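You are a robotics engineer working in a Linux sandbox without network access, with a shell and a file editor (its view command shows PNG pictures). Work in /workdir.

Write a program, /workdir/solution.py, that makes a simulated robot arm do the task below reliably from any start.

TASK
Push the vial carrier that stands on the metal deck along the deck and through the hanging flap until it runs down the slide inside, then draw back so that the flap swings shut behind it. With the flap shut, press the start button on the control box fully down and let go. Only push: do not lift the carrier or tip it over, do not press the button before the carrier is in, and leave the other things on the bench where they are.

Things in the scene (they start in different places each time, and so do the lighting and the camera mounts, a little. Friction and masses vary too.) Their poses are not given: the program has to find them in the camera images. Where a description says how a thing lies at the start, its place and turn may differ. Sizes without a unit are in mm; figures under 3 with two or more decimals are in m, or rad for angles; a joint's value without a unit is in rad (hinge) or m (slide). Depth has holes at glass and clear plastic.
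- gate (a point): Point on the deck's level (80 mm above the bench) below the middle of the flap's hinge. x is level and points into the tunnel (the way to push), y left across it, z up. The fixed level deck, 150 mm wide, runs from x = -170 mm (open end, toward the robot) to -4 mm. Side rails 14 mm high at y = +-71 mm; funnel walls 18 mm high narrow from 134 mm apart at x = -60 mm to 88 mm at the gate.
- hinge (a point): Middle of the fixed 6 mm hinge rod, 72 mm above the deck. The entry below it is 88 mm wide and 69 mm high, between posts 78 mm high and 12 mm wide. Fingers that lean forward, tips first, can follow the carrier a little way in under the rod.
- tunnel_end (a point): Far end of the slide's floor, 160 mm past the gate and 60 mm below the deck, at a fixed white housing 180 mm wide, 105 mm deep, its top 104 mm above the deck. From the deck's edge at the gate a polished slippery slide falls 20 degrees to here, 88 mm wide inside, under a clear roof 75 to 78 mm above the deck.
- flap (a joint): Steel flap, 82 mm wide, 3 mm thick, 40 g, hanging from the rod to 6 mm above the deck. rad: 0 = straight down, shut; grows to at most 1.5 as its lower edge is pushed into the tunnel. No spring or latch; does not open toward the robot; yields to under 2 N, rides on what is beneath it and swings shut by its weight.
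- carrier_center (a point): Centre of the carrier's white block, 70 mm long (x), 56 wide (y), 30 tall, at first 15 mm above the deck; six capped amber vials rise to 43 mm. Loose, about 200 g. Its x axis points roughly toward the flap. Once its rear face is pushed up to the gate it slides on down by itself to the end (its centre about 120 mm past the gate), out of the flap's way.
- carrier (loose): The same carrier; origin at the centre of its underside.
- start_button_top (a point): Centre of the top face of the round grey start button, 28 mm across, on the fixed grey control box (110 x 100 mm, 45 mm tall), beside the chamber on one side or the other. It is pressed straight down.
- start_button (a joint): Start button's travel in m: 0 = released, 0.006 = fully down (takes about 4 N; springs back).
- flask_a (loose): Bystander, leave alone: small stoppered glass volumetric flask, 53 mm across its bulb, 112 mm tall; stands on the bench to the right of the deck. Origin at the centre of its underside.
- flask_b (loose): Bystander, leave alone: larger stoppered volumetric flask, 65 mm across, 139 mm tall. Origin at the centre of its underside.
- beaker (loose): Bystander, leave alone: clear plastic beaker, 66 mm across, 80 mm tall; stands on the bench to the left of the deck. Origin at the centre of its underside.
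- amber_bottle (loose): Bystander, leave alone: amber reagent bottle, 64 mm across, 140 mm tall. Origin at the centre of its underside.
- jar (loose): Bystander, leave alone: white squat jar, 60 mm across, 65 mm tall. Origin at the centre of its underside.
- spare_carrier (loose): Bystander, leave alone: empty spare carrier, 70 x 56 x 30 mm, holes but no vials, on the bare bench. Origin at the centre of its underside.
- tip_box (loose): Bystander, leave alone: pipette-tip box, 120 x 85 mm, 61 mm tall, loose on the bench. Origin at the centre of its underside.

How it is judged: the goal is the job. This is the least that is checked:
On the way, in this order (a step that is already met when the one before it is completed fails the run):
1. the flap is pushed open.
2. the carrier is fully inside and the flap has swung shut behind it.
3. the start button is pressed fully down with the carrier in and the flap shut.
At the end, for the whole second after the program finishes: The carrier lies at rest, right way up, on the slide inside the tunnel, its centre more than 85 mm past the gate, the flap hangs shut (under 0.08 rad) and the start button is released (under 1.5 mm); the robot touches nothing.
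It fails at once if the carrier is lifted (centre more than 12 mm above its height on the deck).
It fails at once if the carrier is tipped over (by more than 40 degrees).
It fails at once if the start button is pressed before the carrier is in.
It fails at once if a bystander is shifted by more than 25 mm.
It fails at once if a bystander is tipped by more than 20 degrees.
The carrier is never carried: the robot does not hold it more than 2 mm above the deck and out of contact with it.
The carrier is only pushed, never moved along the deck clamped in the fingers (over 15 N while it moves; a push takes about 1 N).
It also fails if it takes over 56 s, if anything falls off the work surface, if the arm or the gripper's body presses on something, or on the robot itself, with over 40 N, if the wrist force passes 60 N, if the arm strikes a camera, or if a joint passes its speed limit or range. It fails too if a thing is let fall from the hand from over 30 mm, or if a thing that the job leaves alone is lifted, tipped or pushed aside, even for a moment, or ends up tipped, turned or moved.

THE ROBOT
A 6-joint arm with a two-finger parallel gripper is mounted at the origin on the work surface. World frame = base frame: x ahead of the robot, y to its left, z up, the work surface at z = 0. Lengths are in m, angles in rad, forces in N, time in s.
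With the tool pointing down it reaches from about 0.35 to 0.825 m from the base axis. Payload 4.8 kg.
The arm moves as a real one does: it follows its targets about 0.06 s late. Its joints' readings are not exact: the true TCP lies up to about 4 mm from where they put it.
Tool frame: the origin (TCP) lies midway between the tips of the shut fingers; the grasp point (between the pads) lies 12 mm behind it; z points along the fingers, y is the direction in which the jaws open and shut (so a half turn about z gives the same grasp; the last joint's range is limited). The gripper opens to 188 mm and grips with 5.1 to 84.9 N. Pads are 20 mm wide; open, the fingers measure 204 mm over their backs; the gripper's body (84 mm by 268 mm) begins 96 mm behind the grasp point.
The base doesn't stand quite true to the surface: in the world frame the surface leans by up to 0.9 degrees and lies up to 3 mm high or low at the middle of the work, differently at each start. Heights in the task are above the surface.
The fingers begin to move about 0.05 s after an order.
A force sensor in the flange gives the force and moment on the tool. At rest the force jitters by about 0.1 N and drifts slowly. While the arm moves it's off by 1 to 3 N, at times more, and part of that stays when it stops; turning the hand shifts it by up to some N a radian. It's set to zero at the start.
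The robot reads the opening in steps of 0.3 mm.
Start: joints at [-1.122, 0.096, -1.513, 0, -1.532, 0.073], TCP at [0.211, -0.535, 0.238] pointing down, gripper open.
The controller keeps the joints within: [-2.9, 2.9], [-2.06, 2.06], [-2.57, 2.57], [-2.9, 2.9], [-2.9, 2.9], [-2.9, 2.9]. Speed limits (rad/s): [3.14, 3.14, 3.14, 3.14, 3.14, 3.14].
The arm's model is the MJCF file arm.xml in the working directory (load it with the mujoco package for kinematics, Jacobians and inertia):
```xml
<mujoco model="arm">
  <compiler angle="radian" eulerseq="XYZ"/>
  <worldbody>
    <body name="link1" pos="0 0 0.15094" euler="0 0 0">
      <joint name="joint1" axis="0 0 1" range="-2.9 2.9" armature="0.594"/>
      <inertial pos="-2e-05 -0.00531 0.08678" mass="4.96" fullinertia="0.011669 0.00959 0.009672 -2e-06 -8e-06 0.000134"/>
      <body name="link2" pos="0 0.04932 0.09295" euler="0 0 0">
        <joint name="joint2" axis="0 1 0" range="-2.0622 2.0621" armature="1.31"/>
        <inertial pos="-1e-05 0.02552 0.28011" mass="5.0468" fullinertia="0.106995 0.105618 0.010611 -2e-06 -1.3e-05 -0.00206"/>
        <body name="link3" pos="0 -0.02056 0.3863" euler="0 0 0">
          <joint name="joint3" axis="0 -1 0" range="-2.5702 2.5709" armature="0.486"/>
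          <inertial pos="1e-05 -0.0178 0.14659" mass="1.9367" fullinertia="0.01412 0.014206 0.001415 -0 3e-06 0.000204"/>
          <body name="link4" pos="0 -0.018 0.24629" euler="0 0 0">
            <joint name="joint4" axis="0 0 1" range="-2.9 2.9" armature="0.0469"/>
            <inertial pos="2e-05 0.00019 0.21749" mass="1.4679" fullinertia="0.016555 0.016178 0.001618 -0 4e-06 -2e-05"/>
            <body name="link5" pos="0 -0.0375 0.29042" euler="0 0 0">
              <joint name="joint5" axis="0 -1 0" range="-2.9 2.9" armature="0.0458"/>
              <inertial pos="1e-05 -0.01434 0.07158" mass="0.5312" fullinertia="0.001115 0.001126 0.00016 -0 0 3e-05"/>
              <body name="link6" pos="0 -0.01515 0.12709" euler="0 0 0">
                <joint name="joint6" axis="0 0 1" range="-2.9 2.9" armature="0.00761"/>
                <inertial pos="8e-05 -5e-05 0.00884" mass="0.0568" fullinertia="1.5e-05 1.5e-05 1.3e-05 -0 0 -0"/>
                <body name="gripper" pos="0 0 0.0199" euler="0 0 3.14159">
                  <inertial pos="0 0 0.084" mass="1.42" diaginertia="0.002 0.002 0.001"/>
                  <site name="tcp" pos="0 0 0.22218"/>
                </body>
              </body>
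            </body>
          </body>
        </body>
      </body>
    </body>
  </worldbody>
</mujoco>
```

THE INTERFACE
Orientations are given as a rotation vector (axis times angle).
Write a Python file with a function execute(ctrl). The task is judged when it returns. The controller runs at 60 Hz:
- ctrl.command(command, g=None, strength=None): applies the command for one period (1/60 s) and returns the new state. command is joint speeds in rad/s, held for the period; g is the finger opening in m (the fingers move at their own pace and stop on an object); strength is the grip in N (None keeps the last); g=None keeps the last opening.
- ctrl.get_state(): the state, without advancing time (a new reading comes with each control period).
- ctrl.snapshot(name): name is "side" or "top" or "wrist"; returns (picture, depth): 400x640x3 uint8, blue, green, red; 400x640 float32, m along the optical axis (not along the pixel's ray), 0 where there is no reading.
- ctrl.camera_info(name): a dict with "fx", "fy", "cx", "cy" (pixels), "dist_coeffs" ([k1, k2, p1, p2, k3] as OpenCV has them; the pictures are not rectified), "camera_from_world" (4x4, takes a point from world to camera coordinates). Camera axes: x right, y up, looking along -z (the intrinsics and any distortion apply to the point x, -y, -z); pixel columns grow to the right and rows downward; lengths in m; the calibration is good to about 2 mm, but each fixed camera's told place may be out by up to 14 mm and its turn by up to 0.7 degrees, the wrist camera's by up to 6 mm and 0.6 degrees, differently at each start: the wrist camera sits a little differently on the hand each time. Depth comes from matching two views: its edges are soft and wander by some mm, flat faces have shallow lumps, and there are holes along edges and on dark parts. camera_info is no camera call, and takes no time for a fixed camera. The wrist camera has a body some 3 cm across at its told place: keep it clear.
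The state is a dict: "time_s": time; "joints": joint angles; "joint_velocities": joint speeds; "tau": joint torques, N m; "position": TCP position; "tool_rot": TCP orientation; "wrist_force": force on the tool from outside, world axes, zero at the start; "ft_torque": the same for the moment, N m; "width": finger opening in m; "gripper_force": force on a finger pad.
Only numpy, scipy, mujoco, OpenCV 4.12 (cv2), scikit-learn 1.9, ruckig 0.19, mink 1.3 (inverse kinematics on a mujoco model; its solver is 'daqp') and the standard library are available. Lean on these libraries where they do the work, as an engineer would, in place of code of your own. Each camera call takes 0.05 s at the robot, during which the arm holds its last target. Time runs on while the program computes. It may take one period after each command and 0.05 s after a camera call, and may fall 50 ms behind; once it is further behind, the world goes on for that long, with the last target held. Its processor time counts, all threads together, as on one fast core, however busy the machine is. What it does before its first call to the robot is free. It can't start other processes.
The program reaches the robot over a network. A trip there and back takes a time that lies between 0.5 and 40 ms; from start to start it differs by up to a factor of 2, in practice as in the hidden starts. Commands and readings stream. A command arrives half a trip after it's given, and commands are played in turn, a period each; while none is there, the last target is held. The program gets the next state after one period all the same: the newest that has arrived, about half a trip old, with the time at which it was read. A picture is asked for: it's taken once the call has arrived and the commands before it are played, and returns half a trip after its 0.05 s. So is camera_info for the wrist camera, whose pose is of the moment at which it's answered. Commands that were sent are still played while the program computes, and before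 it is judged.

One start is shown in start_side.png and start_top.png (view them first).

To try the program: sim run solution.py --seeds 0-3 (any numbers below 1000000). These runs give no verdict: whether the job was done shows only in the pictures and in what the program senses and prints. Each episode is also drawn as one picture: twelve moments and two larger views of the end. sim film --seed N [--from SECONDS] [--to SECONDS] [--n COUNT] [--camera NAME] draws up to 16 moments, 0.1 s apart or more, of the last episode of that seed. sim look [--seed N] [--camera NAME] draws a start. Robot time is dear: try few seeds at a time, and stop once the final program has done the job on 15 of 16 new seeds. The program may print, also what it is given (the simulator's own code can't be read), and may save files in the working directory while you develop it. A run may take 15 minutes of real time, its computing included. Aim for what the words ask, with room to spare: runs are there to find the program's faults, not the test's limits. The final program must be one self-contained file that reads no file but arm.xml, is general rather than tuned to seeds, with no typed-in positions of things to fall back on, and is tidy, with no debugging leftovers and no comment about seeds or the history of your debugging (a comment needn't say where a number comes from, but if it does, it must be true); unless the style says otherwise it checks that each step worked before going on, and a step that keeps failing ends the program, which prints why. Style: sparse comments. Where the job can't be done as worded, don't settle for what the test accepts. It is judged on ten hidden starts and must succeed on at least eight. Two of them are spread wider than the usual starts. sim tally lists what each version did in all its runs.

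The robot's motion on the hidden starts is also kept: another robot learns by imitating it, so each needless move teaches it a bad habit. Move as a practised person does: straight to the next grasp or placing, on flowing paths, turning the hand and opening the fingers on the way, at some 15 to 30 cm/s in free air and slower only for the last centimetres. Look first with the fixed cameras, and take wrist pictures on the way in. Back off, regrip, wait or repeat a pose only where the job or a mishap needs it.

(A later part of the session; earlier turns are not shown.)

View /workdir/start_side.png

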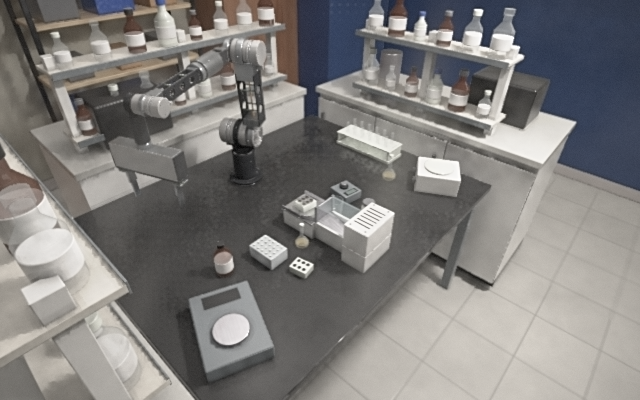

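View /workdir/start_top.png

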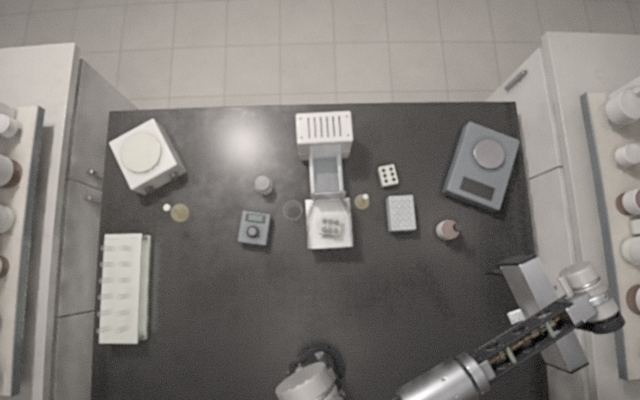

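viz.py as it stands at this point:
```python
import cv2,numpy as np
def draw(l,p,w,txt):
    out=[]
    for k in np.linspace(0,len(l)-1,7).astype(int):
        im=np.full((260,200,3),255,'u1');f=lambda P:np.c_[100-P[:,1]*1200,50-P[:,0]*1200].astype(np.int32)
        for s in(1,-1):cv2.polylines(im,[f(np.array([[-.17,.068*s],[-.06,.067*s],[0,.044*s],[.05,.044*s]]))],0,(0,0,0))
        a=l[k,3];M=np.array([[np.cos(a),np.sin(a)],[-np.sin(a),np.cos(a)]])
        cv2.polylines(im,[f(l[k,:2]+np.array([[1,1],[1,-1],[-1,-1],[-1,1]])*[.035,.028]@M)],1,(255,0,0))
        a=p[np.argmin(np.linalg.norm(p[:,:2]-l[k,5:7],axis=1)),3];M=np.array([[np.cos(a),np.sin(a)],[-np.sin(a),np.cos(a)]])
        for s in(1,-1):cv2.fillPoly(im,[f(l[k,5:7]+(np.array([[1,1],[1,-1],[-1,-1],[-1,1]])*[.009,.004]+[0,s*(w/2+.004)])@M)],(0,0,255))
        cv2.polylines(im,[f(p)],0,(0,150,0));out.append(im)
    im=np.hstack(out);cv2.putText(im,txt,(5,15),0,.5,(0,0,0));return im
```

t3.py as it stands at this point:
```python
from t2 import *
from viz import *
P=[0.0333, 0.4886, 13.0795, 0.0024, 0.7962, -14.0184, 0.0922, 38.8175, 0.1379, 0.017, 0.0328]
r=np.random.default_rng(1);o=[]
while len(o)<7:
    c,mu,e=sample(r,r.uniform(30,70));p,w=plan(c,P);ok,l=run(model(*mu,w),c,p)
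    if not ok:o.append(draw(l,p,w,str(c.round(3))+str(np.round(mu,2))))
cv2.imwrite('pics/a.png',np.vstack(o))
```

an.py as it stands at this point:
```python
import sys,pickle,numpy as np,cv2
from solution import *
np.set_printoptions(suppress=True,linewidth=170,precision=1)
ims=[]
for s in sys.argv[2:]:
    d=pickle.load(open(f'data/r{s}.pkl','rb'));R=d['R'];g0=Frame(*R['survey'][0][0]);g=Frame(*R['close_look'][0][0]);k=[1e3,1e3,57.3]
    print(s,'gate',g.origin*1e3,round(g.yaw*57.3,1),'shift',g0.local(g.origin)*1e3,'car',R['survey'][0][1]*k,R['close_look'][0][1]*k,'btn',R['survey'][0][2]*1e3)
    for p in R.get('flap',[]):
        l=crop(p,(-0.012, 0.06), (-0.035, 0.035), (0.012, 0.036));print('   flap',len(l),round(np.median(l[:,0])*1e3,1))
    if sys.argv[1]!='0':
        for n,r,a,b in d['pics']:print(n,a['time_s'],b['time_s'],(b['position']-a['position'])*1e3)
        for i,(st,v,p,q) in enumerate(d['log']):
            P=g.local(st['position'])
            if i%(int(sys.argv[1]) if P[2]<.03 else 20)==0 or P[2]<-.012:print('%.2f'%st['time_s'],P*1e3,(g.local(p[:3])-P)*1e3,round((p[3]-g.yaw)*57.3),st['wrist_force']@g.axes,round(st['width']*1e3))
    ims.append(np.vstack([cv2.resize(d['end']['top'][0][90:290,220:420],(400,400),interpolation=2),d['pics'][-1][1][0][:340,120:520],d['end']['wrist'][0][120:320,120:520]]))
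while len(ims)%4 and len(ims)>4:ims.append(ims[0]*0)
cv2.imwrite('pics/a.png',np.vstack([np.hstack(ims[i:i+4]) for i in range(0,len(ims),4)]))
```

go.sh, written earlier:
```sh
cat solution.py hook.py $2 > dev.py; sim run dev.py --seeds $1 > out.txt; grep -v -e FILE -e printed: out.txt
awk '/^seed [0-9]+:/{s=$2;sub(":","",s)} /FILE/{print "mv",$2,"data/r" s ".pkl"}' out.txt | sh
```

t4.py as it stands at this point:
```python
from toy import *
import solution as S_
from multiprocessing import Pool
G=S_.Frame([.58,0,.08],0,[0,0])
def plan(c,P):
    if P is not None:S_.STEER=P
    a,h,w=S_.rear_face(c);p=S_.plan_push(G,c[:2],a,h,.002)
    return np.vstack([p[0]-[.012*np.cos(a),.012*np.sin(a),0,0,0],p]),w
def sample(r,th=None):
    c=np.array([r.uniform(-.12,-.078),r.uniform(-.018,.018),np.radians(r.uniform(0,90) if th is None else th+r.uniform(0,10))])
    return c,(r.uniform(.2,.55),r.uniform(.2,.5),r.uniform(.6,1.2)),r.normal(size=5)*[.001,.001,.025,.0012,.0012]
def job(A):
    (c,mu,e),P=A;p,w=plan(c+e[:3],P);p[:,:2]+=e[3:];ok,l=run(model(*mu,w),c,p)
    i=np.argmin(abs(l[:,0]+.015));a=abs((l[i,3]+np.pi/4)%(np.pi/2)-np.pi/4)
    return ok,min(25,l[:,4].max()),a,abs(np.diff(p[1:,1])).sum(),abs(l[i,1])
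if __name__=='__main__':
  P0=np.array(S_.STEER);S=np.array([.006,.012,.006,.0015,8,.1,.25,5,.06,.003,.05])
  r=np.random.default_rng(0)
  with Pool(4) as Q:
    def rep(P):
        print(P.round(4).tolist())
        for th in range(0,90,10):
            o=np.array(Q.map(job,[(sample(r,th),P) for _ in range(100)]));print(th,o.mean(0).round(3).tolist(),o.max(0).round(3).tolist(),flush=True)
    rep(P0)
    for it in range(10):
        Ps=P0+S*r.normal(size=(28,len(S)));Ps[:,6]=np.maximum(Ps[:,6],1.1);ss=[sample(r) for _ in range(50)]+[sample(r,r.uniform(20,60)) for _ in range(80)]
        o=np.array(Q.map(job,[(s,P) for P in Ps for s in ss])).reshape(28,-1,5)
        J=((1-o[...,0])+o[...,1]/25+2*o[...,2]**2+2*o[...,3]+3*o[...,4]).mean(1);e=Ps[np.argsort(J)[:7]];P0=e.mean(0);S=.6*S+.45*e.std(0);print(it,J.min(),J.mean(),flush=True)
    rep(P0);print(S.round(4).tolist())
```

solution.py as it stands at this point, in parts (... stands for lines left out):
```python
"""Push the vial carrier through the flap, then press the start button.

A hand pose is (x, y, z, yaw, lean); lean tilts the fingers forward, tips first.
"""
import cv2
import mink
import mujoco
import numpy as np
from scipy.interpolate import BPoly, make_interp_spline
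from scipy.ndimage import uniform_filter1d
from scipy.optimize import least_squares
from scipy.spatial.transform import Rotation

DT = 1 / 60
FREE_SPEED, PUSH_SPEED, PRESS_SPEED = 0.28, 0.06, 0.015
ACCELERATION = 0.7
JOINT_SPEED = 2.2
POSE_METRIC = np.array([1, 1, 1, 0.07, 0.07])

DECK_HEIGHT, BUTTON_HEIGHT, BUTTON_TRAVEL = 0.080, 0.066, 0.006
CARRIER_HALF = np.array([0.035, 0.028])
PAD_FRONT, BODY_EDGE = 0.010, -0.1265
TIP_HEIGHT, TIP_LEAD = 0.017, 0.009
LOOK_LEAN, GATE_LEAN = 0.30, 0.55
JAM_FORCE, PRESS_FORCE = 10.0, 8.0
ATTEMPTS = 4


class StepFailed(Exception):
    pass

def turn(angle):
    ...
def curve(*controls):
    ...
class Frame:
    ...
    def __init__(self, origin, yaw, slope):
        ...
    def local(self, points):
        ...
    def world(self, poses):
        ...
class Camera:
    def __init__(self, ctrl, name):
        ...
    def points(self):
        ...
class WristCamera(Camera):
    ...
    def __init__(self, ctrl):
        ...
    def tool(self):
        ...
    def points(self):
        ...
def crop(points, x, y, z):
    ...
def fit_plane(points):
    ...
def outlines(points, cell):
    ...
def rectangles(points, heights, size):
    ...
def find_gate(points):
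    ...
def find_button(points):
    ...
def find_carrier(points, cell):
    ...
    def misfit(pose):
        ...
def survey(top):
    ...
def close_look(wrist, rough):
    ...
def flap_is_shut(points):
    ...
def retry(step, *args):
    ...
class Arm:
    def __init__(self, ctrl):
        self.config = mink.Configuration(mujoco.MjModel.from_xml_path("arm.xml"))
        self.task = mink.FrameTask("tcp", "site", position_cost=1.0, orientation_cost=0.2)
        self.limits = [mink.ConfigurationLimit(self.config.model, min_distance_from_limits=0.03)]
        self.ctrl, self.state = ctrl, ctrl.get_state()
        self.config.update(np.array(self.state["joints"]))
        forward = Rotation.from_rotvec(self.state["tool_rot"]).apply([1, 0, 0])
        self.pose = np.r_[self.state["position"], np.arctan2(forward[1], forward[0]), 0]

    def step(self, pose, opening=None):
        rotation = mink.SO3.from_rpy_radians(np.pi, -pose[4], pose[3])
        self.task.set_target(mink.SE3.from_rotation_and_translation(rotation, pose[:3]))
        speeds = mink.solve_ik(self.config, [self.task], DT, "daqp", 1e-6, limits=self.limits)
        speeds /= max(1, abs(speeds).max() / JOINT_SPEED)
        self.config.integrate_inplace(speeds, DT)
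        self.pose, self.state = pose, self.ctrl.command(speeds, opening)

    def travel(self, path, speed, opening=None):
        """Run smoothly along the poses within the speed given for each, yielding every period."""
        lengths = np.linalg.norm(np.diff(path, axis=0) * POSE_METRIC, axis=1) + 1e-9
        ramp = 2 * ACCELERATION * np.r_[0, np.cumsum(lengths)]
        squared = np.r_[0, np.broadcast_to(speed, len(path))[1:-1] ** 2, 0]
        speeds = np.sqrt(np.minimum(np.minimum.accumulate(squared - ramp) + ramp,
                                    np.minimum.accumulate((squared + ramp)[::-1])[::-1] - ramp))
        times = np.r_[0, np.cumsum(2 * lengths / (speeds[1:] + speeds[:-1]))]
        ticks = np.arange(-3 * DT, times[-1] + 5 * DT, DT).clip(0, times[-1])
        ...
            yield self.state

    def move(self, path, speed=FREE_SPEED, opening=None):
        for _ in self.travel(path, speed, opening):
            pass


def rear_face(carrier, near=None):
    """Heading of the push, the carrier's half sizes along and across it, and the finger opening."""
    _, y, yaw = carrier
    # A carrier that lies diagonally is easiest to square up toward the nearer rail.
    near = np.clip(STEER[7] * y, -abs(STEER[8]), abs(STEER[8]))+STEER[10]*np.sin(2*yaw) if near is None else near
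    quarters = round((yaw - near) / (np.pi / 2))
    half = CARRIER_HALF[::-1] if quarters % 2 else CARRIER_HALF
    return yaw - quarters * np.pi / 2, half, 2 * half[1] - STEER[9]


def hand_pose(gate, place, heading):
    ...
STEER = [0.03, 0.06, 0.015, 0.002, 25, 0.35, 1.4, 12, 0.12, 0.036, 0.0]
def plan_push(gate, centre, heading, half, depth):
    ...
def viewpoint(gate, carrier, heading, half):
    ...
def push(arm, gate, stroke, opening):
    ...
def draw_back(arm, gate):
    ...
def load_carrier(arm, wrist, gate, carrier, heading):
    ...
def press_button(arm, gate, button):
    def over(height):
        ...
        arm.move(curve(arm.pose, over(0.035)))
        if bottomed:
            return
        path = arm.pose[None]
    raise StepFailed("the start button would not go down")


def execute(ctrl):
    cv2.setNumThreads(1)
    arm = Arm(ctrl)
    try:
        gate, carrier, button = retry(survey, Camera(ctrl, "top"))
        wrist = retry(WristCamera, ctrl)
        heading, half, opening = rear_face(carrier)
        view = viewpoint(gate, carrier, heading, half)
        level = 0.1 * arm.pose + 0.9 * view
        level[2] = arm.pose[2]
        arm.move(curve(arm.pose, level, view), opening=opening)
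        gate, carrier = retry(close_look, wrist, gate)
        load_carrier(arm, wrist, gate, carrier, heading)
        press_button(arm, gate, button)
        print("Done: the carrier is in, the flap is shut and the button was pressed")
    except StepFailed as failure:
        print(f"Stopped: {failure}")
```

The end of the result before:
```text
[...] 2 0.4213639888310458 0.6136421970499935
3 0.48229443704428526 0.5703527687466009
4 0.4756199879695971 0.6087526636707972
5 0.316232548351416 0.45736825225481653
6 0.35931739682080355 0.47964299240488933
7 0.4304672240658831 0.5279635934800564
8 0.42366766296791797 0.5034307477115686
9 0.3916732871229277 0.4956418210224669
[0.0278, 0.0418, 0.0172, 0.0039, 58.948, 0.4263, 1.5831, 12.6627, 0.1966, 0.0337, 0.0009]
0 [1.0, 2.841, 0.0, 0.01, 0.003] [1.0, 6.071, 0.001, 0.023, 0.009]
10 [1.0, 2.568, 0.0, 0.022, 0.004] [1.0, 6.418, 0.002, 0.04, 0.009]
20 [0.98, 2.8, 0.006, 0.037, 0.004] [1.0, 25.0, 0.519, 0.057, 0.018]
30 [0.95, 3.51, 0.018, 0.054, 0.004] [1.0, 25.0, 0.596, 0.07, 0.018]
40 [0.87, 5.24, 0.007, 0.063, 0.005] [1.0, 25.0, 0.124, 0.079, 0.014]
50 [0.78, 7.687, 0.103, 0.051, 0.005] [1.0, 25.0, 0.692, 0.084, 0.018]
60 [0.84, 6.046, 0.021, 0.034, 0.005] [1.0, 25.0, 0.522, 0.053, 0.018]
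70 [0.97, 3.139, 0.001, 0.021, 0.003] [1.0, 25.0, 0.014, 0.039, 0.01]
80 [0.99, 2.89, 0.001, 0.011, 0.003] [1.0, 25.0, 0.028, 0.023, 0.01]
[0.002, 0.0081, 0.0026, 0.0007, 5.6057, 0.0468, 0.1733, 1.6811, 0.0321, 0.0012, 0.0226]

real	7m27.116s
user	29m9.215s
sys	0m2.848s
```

```bash
cd /workdir; cat > t3.py <<'E'
from t4 import *
from viz import *
P=[0.0278, 0.0418, 0.0172, 0.0039, 58.948, 0.4263, 1.5831, 12.6627, 0.1966, 0.0337, 0.0009]
r=np.random.default_rng(1);o=[]
while len(o)<7:
    c,mu,e=sample(r,r.uniform(30,80));p,w=plan(c,P);ok,l=run(model(*mu,w),c,p)
    if not ok:o.append(draw(l,p,w,str(c.round(3))+str(np.round(mu,2))+str(l[-1,:5].round(3))))
cv2.imwrite('pics/a.png',np.vstack(o))
E
python t3.py
```

View /workdir/pics/a.png

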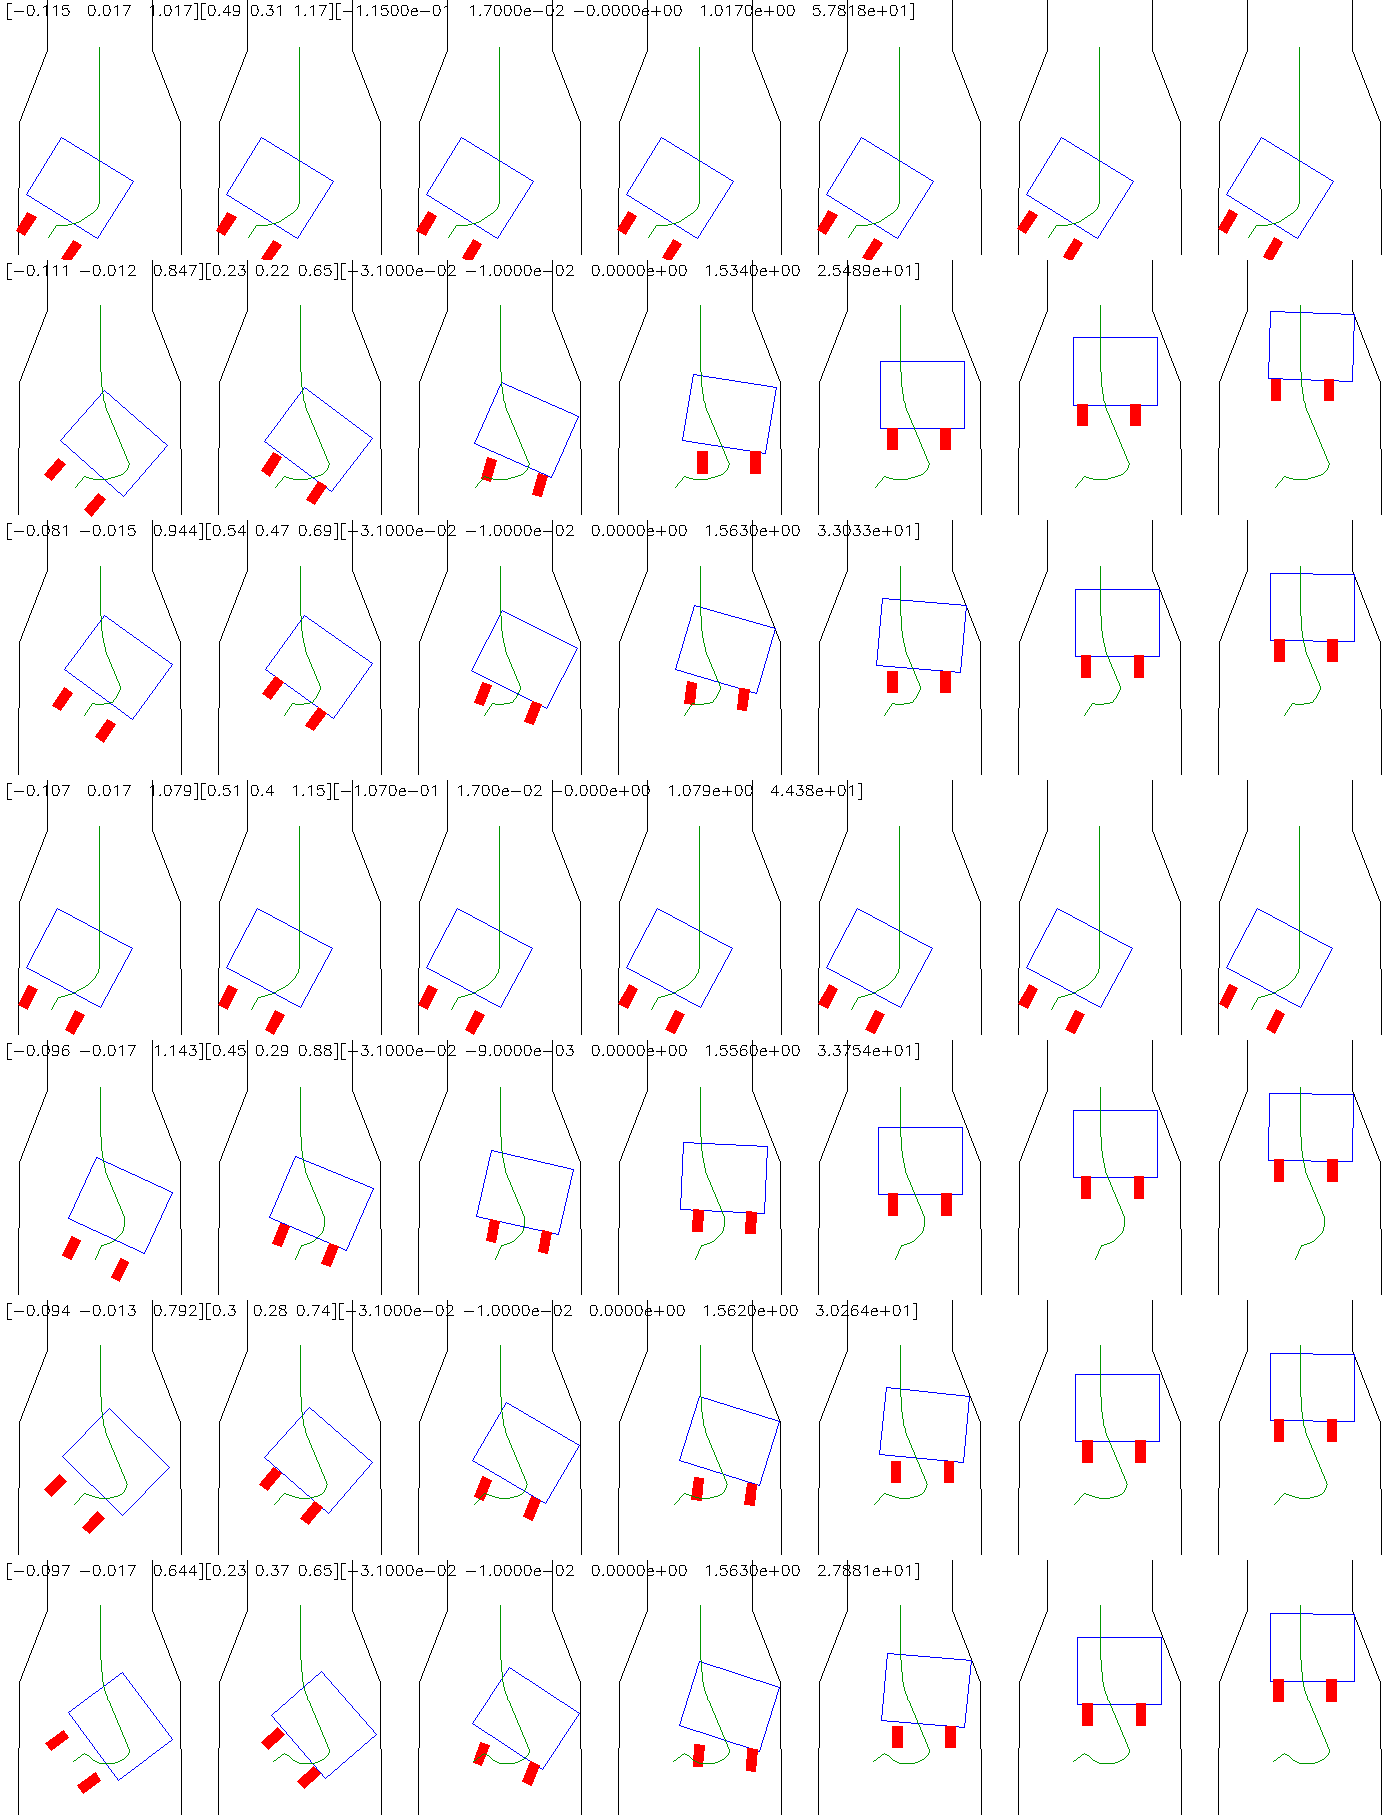

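```bash
cd /workdir; python - <<'E'
s=open('solution.py').read()
a=s.index('def rear_face');b=s.index('def execute')
s=s[:a]+'''STEER = [0.033, 0.48, 13, 0.003, 0.11, 38, 0.15, 13, 0.18, 0.037, 3.5]


def rear_face(carrier, near=None):
    """Heading of the push, with the carrier's half sizes along and across it."""
    _, y, yaw = carrier
    # A carrier that lies diagonally is easiest to square up toward the nearer rail.
    near = np.clip(STEER[7] * y, -STEER[8], STEER[8]) if near is None else near
    quarters = round((yaw - near) / (np.pi / 2))
    return yaw - quarters * np.pi / 2, CARRIER_HALF[::-1] if quarters % 2 else CARRIER_HALF


def finger_gap(half):
    return 2 * half[1] - STEER[9]


def half_lane(x):
    return np.interp(x, [-0.06, 0], [0.067, 0.044])


def hand_pose(gate, place, heading, height=TIP_HEIGHT):
    """Pose in the gate frame, leaning more toward the gate and less near the robot's base."""
    reach = np.hypot(*gate.world([*place, 0])[:2])
    lean = min(np.interp(place[0], [-0.16, 0.01], [LOOK_LEAN, GATE_LEAN]),
               np.interp(reach, [0.30, 0.50], [0.05, 0.60]))
    return np.array([*place, height, heading, lean])


def pose_behind(gate, centre, heading, half, clearance=0.0):
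    """Both fingertips square to the carrier's rear face, kept off the rails."""
    place = centre - turn(heading)[:, 0] * (half[0] + TIP_LEAD + clearance)
    tips = CORNERS * [PAD_FRONT, finger_gap(half) / 2 + FINGER_THICKNESS] @ turn(heading).T
    return hand_pose(gate, place - [0, overhang(place + tips, 0.004)], heading)


def overhang(corners, margin):
    """How far the corners stick out of the lane: positive on the left."""
    x, y = corners.T
    room = half_lane(x) - margin
    return max(0, (y - room).max()) - max(0, (-y - room).max())


def plan_push(gate, centre, heading, half, depth):
    """Hand poses that square the carrier up and steer it through the middle of the gate."""
    radius, drift, aim, margin, ease, centring, most = STEER[:7]
    stride = 0.002
    gain = 1 / np.interp(abs(heading) + 15 * abs(centre[1]), [0.15, 0.55], [STEER[10], 1])
    centre = np.array(centre)
    poses = [pose_behind(gate, centre, heading, half)]
    while poses[-1][0] < depth:
        steer = np.clip(gain * (heading + np.clip(gain * aim * centre[1], -most, most)) / ease, -1, 1)
        sideways = drift * steer - np.clip(centring * centre[1], -0.4, 0.4) * (1 - abs(steer))
        centre += stride * turn(heading) @ [1, sideways]
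        heading -= steer * stride / radius
        centre[1] -= np.clip(overhang(centre + CORNERS * half @ turn(heading).T, margin), -0.003, 0.003)
        poses.append(pose_behind(gate, centre, heading, half))
    return np.array(poses)


def approach(arm, gate, centre, heading, half):
    place = centre - turn(heading)[:, 0] * (half[0] + 0.025)
    view = gate.world([*place, 0.10, heading, LOOK_LEAN])
    level = 0.1 * arm.pose + 0.9 * view
    level[2] = arm.pose[2]
    arm.move(curve(arm.pose, level, view), opening=finger_gap(half))


def push(arm, gate, centre, heading, half, depth):
    """Come down behind the carrier and push it in; give way if something resists."""
    stroke = plan_push(gate, centre, heading, half, depth)
    behind = pose_behind(gate, centre, heading, half, 0.016)
    above = behind + [0, 0, 0.03, 0, 0]
    path = np.vstack([curve(arm.pose, *gate.world([above, behind, behind, stroke[0]])), gate.world(stroke[1:])])
    speed = np.interp(gate.local(path[:, :3])[:, 2], [0.022, 0.07], [PUSH_SPEED, FREE_SPEED])
    bias = np.array(arm.state["wrist_force"])
    for state in arm.travel(path, speed, finger_gap(half)):
        load = state["wrist_force"] - bias
        if np.linalg.norm(load) > JAM_FORCE:
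            print("The push met resistance")
            arm.give_way()
            return
        bias += load * DT


def draw_back(arm, gate):
    place, heading = gate.local(arm.pose[:3])[:2], arm.pose[3] - gate.yaw
    back = -turn(heading)[:, 0]
    clear = hand_pose(gate, place + 0.02 * back, heading, 0.034)
    raised = hand_pose(gate, place + 0.05 * back, heading, 0.07)
    arm.move(curve(arm.pose, *gate.world([clear, raised])))


def load_carrier(arm, wrist, gate, carrier, heading):
    for attempt in range(ATTEMPTS):
        push(arm, gate, carrier[:2], *rear_face(carrier, heading), depth=0.002 * (1 + attempt))
        draw_back(arm, gate)
        for _ in range(12):
            points = gate.local(wrist.points())
            carrier, heading = find_carrier(points, 0.0015), None
            if carrier is not None:
                print("The carrier is still on the deck")
                break
            if flap_is_shut(points):
                return
        else:
            print("The carrier is holding the flap open")
            carrier = np.array([CARRIER_HALF[1] - 0.01, 0, 0])
    raise StepFailed("the carrier would not go through the flap")


def press(arm, gate, button):
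    """Go to the button, press and let go. True if its spring and then its stop were felt."""
    def over(height):
        return gate.world([*button[:2], button[2] + height, 0, 0])

    lifted = (3 * arm.pose + over(0)) / 4
    lifted[2] = over(0.125)[2]
    path = np.vstack([curve(arm.pose, lifted, over(0.12), over(0.09), over(0.012)),
                      curve(over(0.012), over(-0.016))[1:]])
    speed = np.interp(path[:, 2] - over(0)[2], [0.006, 0.05], [PRESS_SPEED, FREE_SPEED])
    bias, felt = arm.state["wrist_force"][2], []
    for state in arm.travel(path, speed, opening=0.0):
        height, load = state["position"][2] - over(0)[2], state["wrist_force"][2] - bias
        felt.append((height, load))
        if load > PRESS_FORCE:
            break
        if height > 0.007:
            bias += 0.15 * load
    arm.move(curve(arm.pose, arm.pose + [0, 0, 0.035, 0, 0]))
    heights, loads = np.array(felt).T
    spring = loads[abs(heights - heights[-1] - 0.002) < 0.0012]
    return loads[-1] > PRESS_FORCE and len(spring) > 0 and np.median(spring) > 1.0


def press_button(arm, wrist, gate, button):
    if press(arm, gate, button):
        return
    print("The button was not felt; looking for it from above")
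    arm.move(curve(arm.pose, gate.world([*(button + [-0.01, 0, 0.14]), 0, 0])))
    points = crop(gate.local(wrist.points()) - button + [0, 0, BUTTON_HEIGHT],
                  (-0.12, 0.12), (-0.12, 0.12), (0.03, 0.1))
    if not press(arm, gate, button + [*find_button(points), 0]):
        raise StepFailed("the start button would not go down")


def execute(ctrl):
    cv2.setNumThreads(1)
    arm = Arm(ctrl)
    try:
        gate, carrier, button = retry(survey, Camera(ctrl, "top"))
        wrist = retry(WristCamera, ctrl)
        heading, half = rear_face(carrier)
        approach(arm, gate, carrier[:2], heading, half)
        gate, carrier = retry(close_look, wrist, gate)
        arm.resync()
        load_carrier(arm, wrist, gate, carrier, heading)
        press_button(arm, wrist, gate, button)
        print("Done: the carrier is in, the flap is shut and the button was pressed")
    except StepFailed as failure:
        print(f"Stopped: {failure}")
'''
s=s.replace('''np.arctan2(forward[1], forward[0]), 0]
''','''np.arctan2(forward[1], forward[0]), 0]
        self.offset, self.recent = np.zeros(6), deque(maxlen=12)

    def resync(self):
        """At rest: note how far the joints read from their targets, to be taken up on the next move."""
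        self.offset = self.ctrl.get_state()["joints"] - self.config.q
''').replace('''opening=None):
        rotation =''','''opening=None):
        self.config.update(self.config.q + 0.08 * self.offset)
        self.offset *= 0.92
        rotation =''').replace('''self.ctrl.command(speeds, opening)
''','''self.ctrl.command(speeds, opening)
        self.recent.append(pose)

    def give_way(self):
        """Quickly take back the last few targets, which lie beyond an obstacle."""
        for pose in list(self.recent)[-3::-3]:
            self.step(pose)
''').replace('import cv2\n','from collections import deque\n\nimport cv2\n',1)
s=s.replace("DECK_HEIGHT, BUTTON_HEIGHT, BUTTON_TRAVEL = 0.080, 0.066, 0.006","DECK_HEIGHT, BUTTON_HEIGHT = 0.080, 0.066").replace("PAD_FRONT, BODY_EDGE = 0.010, -0.1265","CORNERS = np.array([[1, 1], [1, -1], [-1, 1], [-1, -1]])\nPAD_FRONT, FINGER_THICKNESS, BODY_EDGE = 0.010, 0.008, -0.1265").replace("= 10.0, 8.0","= 9.0, 8.0")
open('solution.py','w').write(s)
t=open('t4.py').read()
t=t.replace("a,h,w=S_.rear_face(c);","a,h=S_.rear_face(c);w=S_.finger_gap(h);").replace("p[0]-[.012*np.cos(a),.012*np.sin(a),0,0,0]","S_.pose_behind(G,c[:2],a,h,.012)")
t=t.replace("S=np.array([.006,.012,.006,.0015,8,.1,.25,5,.06,.003,.05])","S=np.array([.004,.1,4,.001,.025,8,.04,4,.05,.002,.3])").replace("Ps[:,6]=np.maximum(Ps[:,6],1.1)","Ps=abs(Ps);Ps[:,4]=np.maximum(Ps[:,4],.08)").replace("range(10):","range(7):")
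open('t4.py','w').write(t)
E
time OMP_NUM_THREADS=1 python t4.py; sh go.sh 0; python an.py 6 0; sim film --seed 0 --from 3.3 --to 8.3 --n 16 --camera wrist
```

```text
[0.033, 0.48, 13.0, 0.003, 0.11, 38.0, 0.15, 13.0, 0.18, 0.037, 3.5]
0 [1.0, 2.609, 0.001, 0.013, 0.003] [1.0, 5.717, 0.008, 0.033, 0.008]
10 [1.0, 2.262, 0.003, 0.03, 0.003] [1.0, 5.858, 0.027, 0.062, 0.009]
20 [1.0, 2.385, 0.005, 0.046, 0.004] [1.0, 5.856, 0.046, 0.077, 0.009]
30 [1.0, 2.514, 0.014, 0.067, 0.004] [1.0, 5.956, 0.053, 0.088, 0.011]
40 [0.98, 2.888, 0.03, 0.081, 0.003] [1.0, 25.0, 0.726, 0.099, 0.009]
50 [1.0, 2.319, 0.009, 0.062, 0.003] [1.0, 5.619, 0.036, 0.1, 0.009]
60 [0.99, 2.162, 0.008, 0.041, 0.006] [1.0, 5.178, 0.42, 0.066, 0.286]
70 [1.0, 2.283, 0.003, 0.026, 0.003] [1.0, 5.766, 0.028, 0.055, 0.007]
80 [1.0, 2.383, 0.002, 0.014, 0.003] [1.0, 5.167, 0.018, 0.036, 0.007]
0 0.20909369879030876 0.29502393073350236
1 0.20403991413843306 0.24310852493595755
2 0.2046097810946589 0.24307327917844082
3 0.19107733734641227 0.26033141030548895
4 0.20124501008395557 0.23932724176691064
5 0.20167672340276369 0.23297310082623926
6 0.2006024420347486 0.2312532362433819
[0.034, 0.3262, 11.9493, 0.0032, 0.1914, 55.2308, 0.1682, 6.2644, 0.1597, 0.0347, 3.6775]
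0 [1.0, 2.829, 0.001, 0.012, 0.003] [1.0, 7.012, 0.008, 0.027, 0.007]
10 [1.0, 2.585, 0.001, 0.021, 0.003] [1.0, 6.251, 0.012, 0.052, 0.01]
20 [1.0, 2.25, 0.003, 0.043, 0.003] [1.0, 5.489, 0.047, 0.072, 0.009]
30 [1.0, 2.228, 0.009, 0.06, 0.003] [1.0, 5.239, 0.057, 0.087, 0.01]
40 [1.0, 2.551, 0.023, 0.072, 0.003] [1.0, 4.967, 0.516, 0.095, 0.008]
50 [0.99, 2.538, 0.007, 0.054, 0.003] [1.0, 25.0, 0.033, 0.095, 0.011]
60 [1.0, 2.481, 0.002, 0.037, 0.003] [1.0, 7.145, 0.029, 0.062, 0.007]
70 [1.0, 2.451, 0.002, 0.021, 0.003] [1.0, 5.671, 0.019, 0.048, 0.007]
80 [1.0, 2.572, 0.002, 0.011, 0.003] [1.0, 6.571, 0.013, 0.029, 0.008]
[0.0018, 0.0401, 2.6161, 0.0014, 0.0349, 6.2833, 0.0283, 3.3698, 0.0419, 0.0014, 0.242]
seed 0: ran (13.15 s, 0.05 s of it while the program computed)
  peaks (forces smoothed over 0.04 s; joint_speed as a share of its limit): {'wrist_N': 9.58, 'joint_speed': 0.41}
    Done: the carrier is in, the flap is shut and the button was pressed
seed 0 drawn, picture: /workdir/pics/film_15_0.png
1 run
0 gate [587.   56.5  85.1] -14.7 shift [-14.4   0.5  -4. ] car [-85.5  -5.3  31.2] [-81.   -6.4  47.5] btn [-83.3 245.1 -14. ]
   flap 470 -1.4
top 0.0 0.05 [ 0. -0.  0.]
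wrist 0.1 0.1583 [-0. -0.  0.]
wrist 3.025 3.075 [ 0.3  0.1 -0.2]
wrist 8.3417 8.3917 [-0.5  0.3 -0.1]
0.17 [-212.2 -664.2  161.8] [-0.   0.  -0.1] -54 [-0.   0.1  0.1] 188
0.51 [-212.1 -646.8  164. ] [ 3.5  7.7 -2.8] -50 [-1.3 -1.4 -0.4] 126
0.84 [-202.2 -563.8  163. ] [ 5.6  8.9 -3.7] -39 [-1.4 -1.4 -0.5] 45
1.18 [-189.9 -473.9  160.3] [ 6.2 10.2 -4. ] -27 [-2.9 -1.6 -0.7] 19
1.51 [-176.7 -383.7  156.4] [ 6. 11. -4.] -14 [-3.8 -1.5 -1.3] 19
1.84 [-163.2 -293.7  151. ] [ 5.5 12.  -4.1] -2 [-5.5 -3.2 -1.4] 19
2.17 [-149.5 -203.7  143.3] [ 4.8 12.8 -4.4] 10 [-6.9 -4.6 -1.4] 19
2.51 [-135.6 -113.4  133.3] [ 3.8 12.6 -7.4] 22 [-7.  -6.7 -2. ] 19
2.84 [-125.6  -44.1  113.7] [ 2.6  3.7 -6.3] 31 [-6.3 -6.3 -2.2] 19
3.23 [-122.8  -35.8  104.9] [ 0.4 -0.3 -2.7] 32 [-6.3 -7.  -0.9] 19
3.56 [-121.8  -40.1   60.6] [ 0.1 -1.4 -6.7] 43 [-5.7 -9.2 -2.4] 19
3.83 [-119.4  -45.5   23.9] [-0.2  2.7 -1.3] 47 [-6.  -8.6 -2.4] 19
3.92 [-117.   -44.1   18.4] [ 0.6  2.7 -0.3] 48 [-7.2 -8.6 -2.7] 19
4.03 [-113.9  -42.3   14.4] [1.7 3.4 2.7] 47 [-6.9 -7.5 -3.4] 19
4.12 [-110.4  -38.7   15.3] [-1.4  3.5  1.7] 44 [-4.2 -9.1 -1.3] 19
4.22 [-111.6  -34.8   14.5] [-1.2  3.6  2.5] 41 [-5.9 -8.9 -1.7] 19
4.33 [-112.6  -30.6   14.4] [-1.1  3.5  2.6] 37 [-7.3 -8.2 -2.3] 19
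4.42 [-113.3  -26.4   14.4] [-0.9  3.5  2.6] 34 [-6.9 -7.5 -2. ] 19
4.53 [-113.8  -22.2   14.3] [-0.7  3.5  2.7] 30 [-6.6 -6.9 -1.7] 19
4.62 [-114.   -17.9   14.3] [-0.6  3.5  2.7] 27 [-6.4 -7.2 -2.4] 19
4.72 [-113.7  -13.5   15.6] [-0.6  3.2  1.4] 23 [-6.8 -6.4 -2.3] 19
4.83 [-113.3   -9.3   15.9] [-0.6  3.2  1.1] 20 [-6.3 -5.9 -2.4] 19
4.92 [-113.5   -5.7   14.4] [0.4 3.7 2.6] 16 [-6.3 -5.2 -1.8] 19
5.03 [-113.2   -1.8   12.6] [1.  4.  4.4] 13 [-6.2 -5.1 -2.4] 19
5.12 [-112.     2.3   12.5] [1.1 3.9 4.5] 9 [-7.  -5.2 -2.6] 19
5.22 [-110.7    6.2   12.4] [1.2 3.9 4.6] 6 [-5.3 -4.6 -1.9] 19
5.33 [-109.1   10.    12.3] [1.4 3.9 4.7] 2 [-5.9 -3.9 -3.2] 19
5.42 [-107.3   13.8   12.2] [1.5 3.9 4.8] -1 [-5.7 -4.  -2.4] 19
5.53 [-105.2   17.4   12.1] [1.7 3.8 4.9] -5 [-5.3 -3.7 -1.9] 19
5.62 [-102.4   20.9   12. ] [2.8 2.  5. ] -7 [-5.4 -2.6 -2.5] 19
5.72 [-99.3  23.2  11.8] [ 4.9 -1.8  5.2] -8 [-5.4 -1.  -1.9] 19
5.83 [-94.2  20.4  12.5] [ 5.1 -1.8  4.5] -9 [-5.4 -1.7 -3.3] 19
5.92 [-87.8  17.6  14.1] [ 3.5 -2.4  2.9] -8 [-4.8 -2.5 -2.4] 19
6.03 [-80.8  14.8  15.9] [ 0.9 -3.1  1.1] -6 [-5.4 -1.9 -2.4] 19
6.12 [-75.1  11.   16.7] [-0.1 -2.4  0.3] -5 [-5.2 -2.7 -3.1] 19
6.22 [-70.1   8.   16.7] [ 0.  -2.1  0.3] -3 [-5.5 -3.9 -3. ] 19
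6.33 [-64.8   5.8  16.7] [ 0.1 -1.8  0.3] -2 [-5.8 -3.3 -2.3] 19
6.42 [-59.5   3.9  16.9] [ 0.6 -1.3  0.1] -1 [-6.1 -3.4 -3.6] 19
6.53 [-53.9   2.8  18.1] [ 0.8 -1.2 -1.1] -1 [-6.  -4.1 -2.8] 19
6.62 [-49.1   2.   17. ] [ 1.9 -1.  -0. ] -1 [-6.5 -3.1 -2.7] 19
6.72 [-43.7   0.5  15.7] [2.5 0.1 1.3] 0 [-5.1 -2.9 -1.6] 19
6.83 [-38.8  -1.   13.7] [3.6 1.4 3.3] 0 [-6.  -3.4 -2.6] 19
6.92 [-32.1  -1.   14.3] [2.8 1.2 2.7] 0 [-5.4 -3.  -2.6] 19
7.03 [-25.6  -0.8  14.9] [2.3 1.  2.1] 0 [-4.7 -3.8 -3.5] 19
7.12 [-19.3  -0.7  15.4] [2.  0.8 1.6] 0 [-5.3 -3.2 -2.4] 19
7.22 [-13.2  -0.6  15.6] [1.8 0.6 1.4] 0 [-4.7 -3.1 -3.2] 19
7.33 [-7.1 -0.5 15.8] [1.7 0.6 1.2] 0 [-4.6 -3.5 -3.3] 19
7.42 [-1.4 -0.5 15.8] [1.2 0.5 1.2] 0 [-4.8 -3.3 -3.6] 19
7.53 [ 2.1 -0.6 15.8] [0.1 0.6 1.2] 0 [-4.1 -3.  -3.3] 19
7.62 [ 2.8 -0.5 15.9] [-0.4  0.6  1.2] 0 [-4.6 -3.  -3.6] 19
7.72 [ 2.6 -0.7 16. ] [-2.5  0.7  3. ] 0 [-3.8 -2.  -4.1] 19
7.83 [-2.5 -3.7 19.2] [-4.2  3.7  6.2] 0 [-4.2 -3.2 -4.8] 19
7.92 [-11.2  -6.4  29.3] [-6.9  6.4  7.5] 0 [-4.2 -2.8 -3.9] 19
8.22 [-42.6  -1.5  65.9] [-3.7  1.5  2.5] 0 [-6.6 -0.8 -2. ] 19
8.61 [-47.4   2.7  72.8] [-1.   3.1  0.8] 0 [-4.7 -4.8 -3.4] 1
8.94 [-53.4  56.3  93.4] [-4.3 12.7  0.1] 0 [-6.1 -4.9 -2.2] 1
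9.28 [-65.6 147.9  98.1] [-5.3 12.2 -2.4] 0 [-5.4 -3.4 -0.3] 1
9.61 [-75.9 232.5  63.7] [-6.2  4.3 -9.1] 0 [-4.5 -3.1  2. ] 1
9.78 [-79.1 247.5  27.7] [-4.2 -2.8 -8.5] 0 [-4.9 -3.2  0.3] 1
9.88 [-79.9 246.9  11.6] [-3.4 -1.9 -5.4] 0 [-6.3 -3.3 -1.1] 1
9.97 [-80.8 246.1   1.4] [-2.5 -1.1 -2.8] 0 [-6.5 -3.7 -0.6] 1
10.07 [-81.3 245.6  -4.2] [-2.  -0.6 -1.3] 0 [-6.1 -2.8 -0.4] 1
10.18 [-81.6 245.3  -7.4] [-1.6 -0.3 -0.4] 0 [-5.5 -3.  -0.1] 1
10.28 [-81.9 245.2  -9.4] [-1.4 -0.1  0. ] 0 [-5.6 -3.8  0. ] 1
10.38 [-82.1 245.  -11.1] [-1.2  0.1  0.2] 0 [-5.7 -3.4  0.2] 1
10.44 [-82.2 245.  -12.3] [-1.1  0.1  0.4] 0 [-6.  -2.9  0.1] 1
10.46 [-82.2 244.9 -12.5] [-1.1  0.2  0.4] 0 [-5.7 -3.1 -0.1] 1
10.47 [-82.2 244.9 -12.8] [-1.   0.2  0.5] 0 [-5.6 -3.1  0. ] 1
10.49 [-82.2 244.9 -13.1] [-1.   0.2  0.5] 0 [-5.8 -3.3 -0.2] 1
10.51 [-82.3 244.9 -13.4] [-1.   0.2  0.5] 0 [-5.8 -3.   0.1] 1
10.53 [-82.3 244.9 -13.7] [-1.   0.2  0.5] 0 [-6.  -3.2 -0. ] 1
10.54 [-82.3 244.9 -13.9] [-1.   0.2  0.6] 0 [-5.7 -3.1  0.1] 1
10.56 [-82.3 244.9 -14.2] [-1.   0.2  0.6] 0 [-6.  -3.1  0.2] 1
10.57 [-82.3 244.8 -14.5] [-0.9  0.2  0.6] 0 [-6.  -3.3  0.2] 1
10.59 [-82.3 244.8 -14.7] [-0.9  0.3  0.6] 0 [-5.7 -3.   0.2] 1
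10.61 [-82.3 244.8 -15. ] [-0.9  0.3  0.6] 0 [-5.7 -3.4  0. ] 1
10.62 [-82.3 244.8 -15.3] [-0.9  0.3  0.6] 0 [-5.7 -3.3  0.3] 1
10.64 [-82.4 244.8 -15.5] [-0.9  0.3  0.7] 0 [-5.6 -3.7  0. ] 1
10.66 [-82.4 244.8 -15.8] [-0.9  0.3  0.7] 0 [-5.3 -3.5  1. ] 1
10.68 [-82.4 244.8 -16. ] [-0.9  0.3  0.6] 0 [-5.8 -3.4  1.3] 1
10.69 [-82.4 244.8 -16.1] [-0.9  0.3  0.5] 0 [-5.7 -3.3  1.5] 1
10.71 [-82.4 244.8 -16.3] [-0.9  0.3  0.4] 0 [-5.9 -3.5  1.6] 1
10.72 [-82.4 244.8 -16.5] [-0.9  0.3  0.4] 0 [-5.9 -3.6  1.8] 1
10.74 [-82.4 244.8 -16.7] [-0.9  0.3  0.3] 0 [-5.8 -3.5  1.9] 1
10.76 [-82.4 244.8 -16.9] [-0.9  0.3  0.3] 0 [-6.2 -3.7  2.1] 1
10.78 [-82.4 244.8 -17.2] [-0.9  0.3  0.3] 0 [-6.1 -3.5  2.1] 1
10.79 [-82.3 244.8 -17.4] [-0.9  0.3  0.3] 0 [-6.3 -3.7  2.1] 1
10.81 [-82.3 244.8 -17.7] [-0.9  0.3  0.3] 0 [-6.1 -3.6  2.3] 1
10.82 [-82.3 244.8 -17.9] [-0.9  0.3  0.3] 0 [-6.  -3.8  2.3] 1
10.84 [-82.3 244.8 -18.1] [-0.9  0.3  0.3] 0 [-6.  -3.4  2.4] 1
10.86 [-82.3 244.8 -18.4] [-0.9  0.3  0.3] 0 [-6.1 -3.4  2.7] 1
10.88 [-82.3 244.8 -18.6] [-0.9  0.3  0.2] 0 [-6.2 -3.4  2.7] 1
10.89 [-82.3 244.8 -18.9] [-0.9  0.3  0.2] 0 [-6.  -3.4  3.1] 1
10.91 [-82.3 244.8 -19.1] [-0.9  0.3  0.2] 0 [-5.6 -3.2  2.8] 1
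10.93 [-82.3 244.8 -19.3] [-0.9  0.3  0.2] 0 [-6.1 -3.4  2.5] 1
10.94 [-82.3 244.8 -19.6] [-0.9  0.3  0.2] 0 [-5.9 -3.4  2.7] 1
10.96 [-82.3 244.8 -19.8] [-0.9  0.3  0.2] 0 [-5.8 -3.2  2.6] 1
10.97 [-82.3 244.8 -20.1] [-0.9  0.3  0.2] 0 [-5.8 -3.6  3. ] 1
10.99 [-82.3 244.8 -20.3] [-0.9  0.3  0.2] 0 [-6.1 -3.1  2.8] 1
11.01 [-82.3 244.8 -20.6] [-0.9  0.3  0.2] 0 [-5.9 -3.3  3. ] 1
11.03 [-82.3 244.8 -20.8] [-0.9  0.3  0.2] 0 [-6.  -3.4  3.4] 1
11.04 [-82.3 244.8 -21.1] [-0.9  0.3  0.2] 0 [-5.9 -3.4  3.4] 1
11.06 [-82.3 244.8 -21.3] [-0.9  0.3  0.2] 0 [-5.7 -3.6  3.5] 1
11.07 [-82.3 244.8 -21.6] [-0.9  0.3  0.2] 0 [-6.3 -3.4  3.2] 1
11.09 [-82.3 244.8 -21.8] [-0.9  0.3  0.2] 0 [-6.  -3.5  3.9] 1
11.11 [-82.3 244.8 -21.9] [-0.9  0.3  0. ] 0 [-6.5 -3.3  7.2] 1
11.12 [-82.3 244.8 -21.8] [-0.9  0.3 -0.3] 0 [-6.1 -3.5  5.6] 1
11.14 [-82.3 244.8 -21.9] [-0.9  0.3 -0.5] 0 [-6.6 -3.8  7.2] 1
11.16 [-82.3 244.8 -21.9] [-0.9  0.3 -0.7] 0 [-6.5 -3.5  8.8] 1
11.18 [-82.3 244.8 -21.9] [-0.9  0.3 -1. ] 0 [-6.3 -3.6  8.6] 1
11.19 [-82.3 244.8 -21.9] [-0.9  0.3 -0.9] 0 [-6.4 -3.5  9.1] 1
11.21 [-82.3 244.8 -21.9] [-0.9  0.3 -0.9] 0 [-6.3 -3.4  9.4] 1
11.22 [-82.3 244.8 -21.9] [-0.9  0.3 -0.8] 0 [-6.1 -3.4  9.5] 1
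11.24 [-82.3 244.8 -21.9] [-0.9  0.3 -0.6] 0 [-6.1 -3.4  8.8] 1
11.26 [-82.3 244.8 -21.9] [-0.9  0.3 -0.3] 0 [-6.3 -3.7  9.2] 1
11.28 [-82.3 244.8 -21.9] [-0.9  0.3  0.1] 0 [-6.5 -3.5  9.4] 1
11.29 [-82.3 244.8 -21.9] [-0.9  0.4  0.6] 0 [-6.4 -3.6  9. ] 1
11.31 [-82.3 244.8 -21.9] [-0.9  0.4  1.3] 0 [-6.4 -3.5  8.9] 1
11.32 [-82.3 244.8 -21.9] [-0.9  0.4  2.1] 0 [-6.3 -3.3  9.2] 1
11.34 [-82.3 244.8 -21.9] [-1.   0.4  3.2] 0 [-6.1 -3.1  8.9] 1
11.36 [-82.3 244.8 -21.9] [-1.   0.4  4.5] 0 [-6.3 -3.3  9. ] 1
11.38 [-82.3 244.8 -21.9] [-1.   0.5  5.9] 0 [-6.1 -3.8  8. ] 1
11.39 [-82.3 244.8 -21.8] [-1.   0.5  7.5] 0 [-4.9 -2.7  5.4] 1
11.41 [-82.4 244.7 -21.6] [-0.9  0.6  9.1] 0 [-3.1 -1.5  1.3] 1
11.43 [-82.5 244.6 -21.1] [-0.9  0.7 10.6] 0 [-2.4 -1.  -0. ] 1
11.44 [-82.8 244.4 -20.2] [-0.6  1.  11.8] 0 [-3.  -1.3 -0.6] 1
11.46 [-83.2 244.  -18.9] [-0.2  1.4 12.6] 0 [-3.4 -1.8 -0.6] 1
11.47 [-83.7 243.6 -17.1] [ 0.3  1.8 13. ] 0 [-4.7 -2.4 -1.6] 1
11.49 [-84.1 243.2 -15.2] [ 0.7  2.2 13.2] 0 [-5.7 -2.6 -1.9] 1
11.51 [-84.6 242.8 -13.1] [ 1.2  2.7 13.2] 0 [-6.1 -3.5 -1.6] 1
11.57 [-85.2 242.3  -4. ] [ 1.8  3.3 10.9] 0 [-5.9 -3.6  0.1] 1
11.68 [-83.6 244.5   6.2] [0.1 1.3 5.4] 0 [-5.7 -4.1  1. ] 1
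picture: /workdir/pics/part_0_0.png

real	6m4.167s
user	23m42.688s
sys	0m2.140s
```

View /workdir/pics/part_0_0.png

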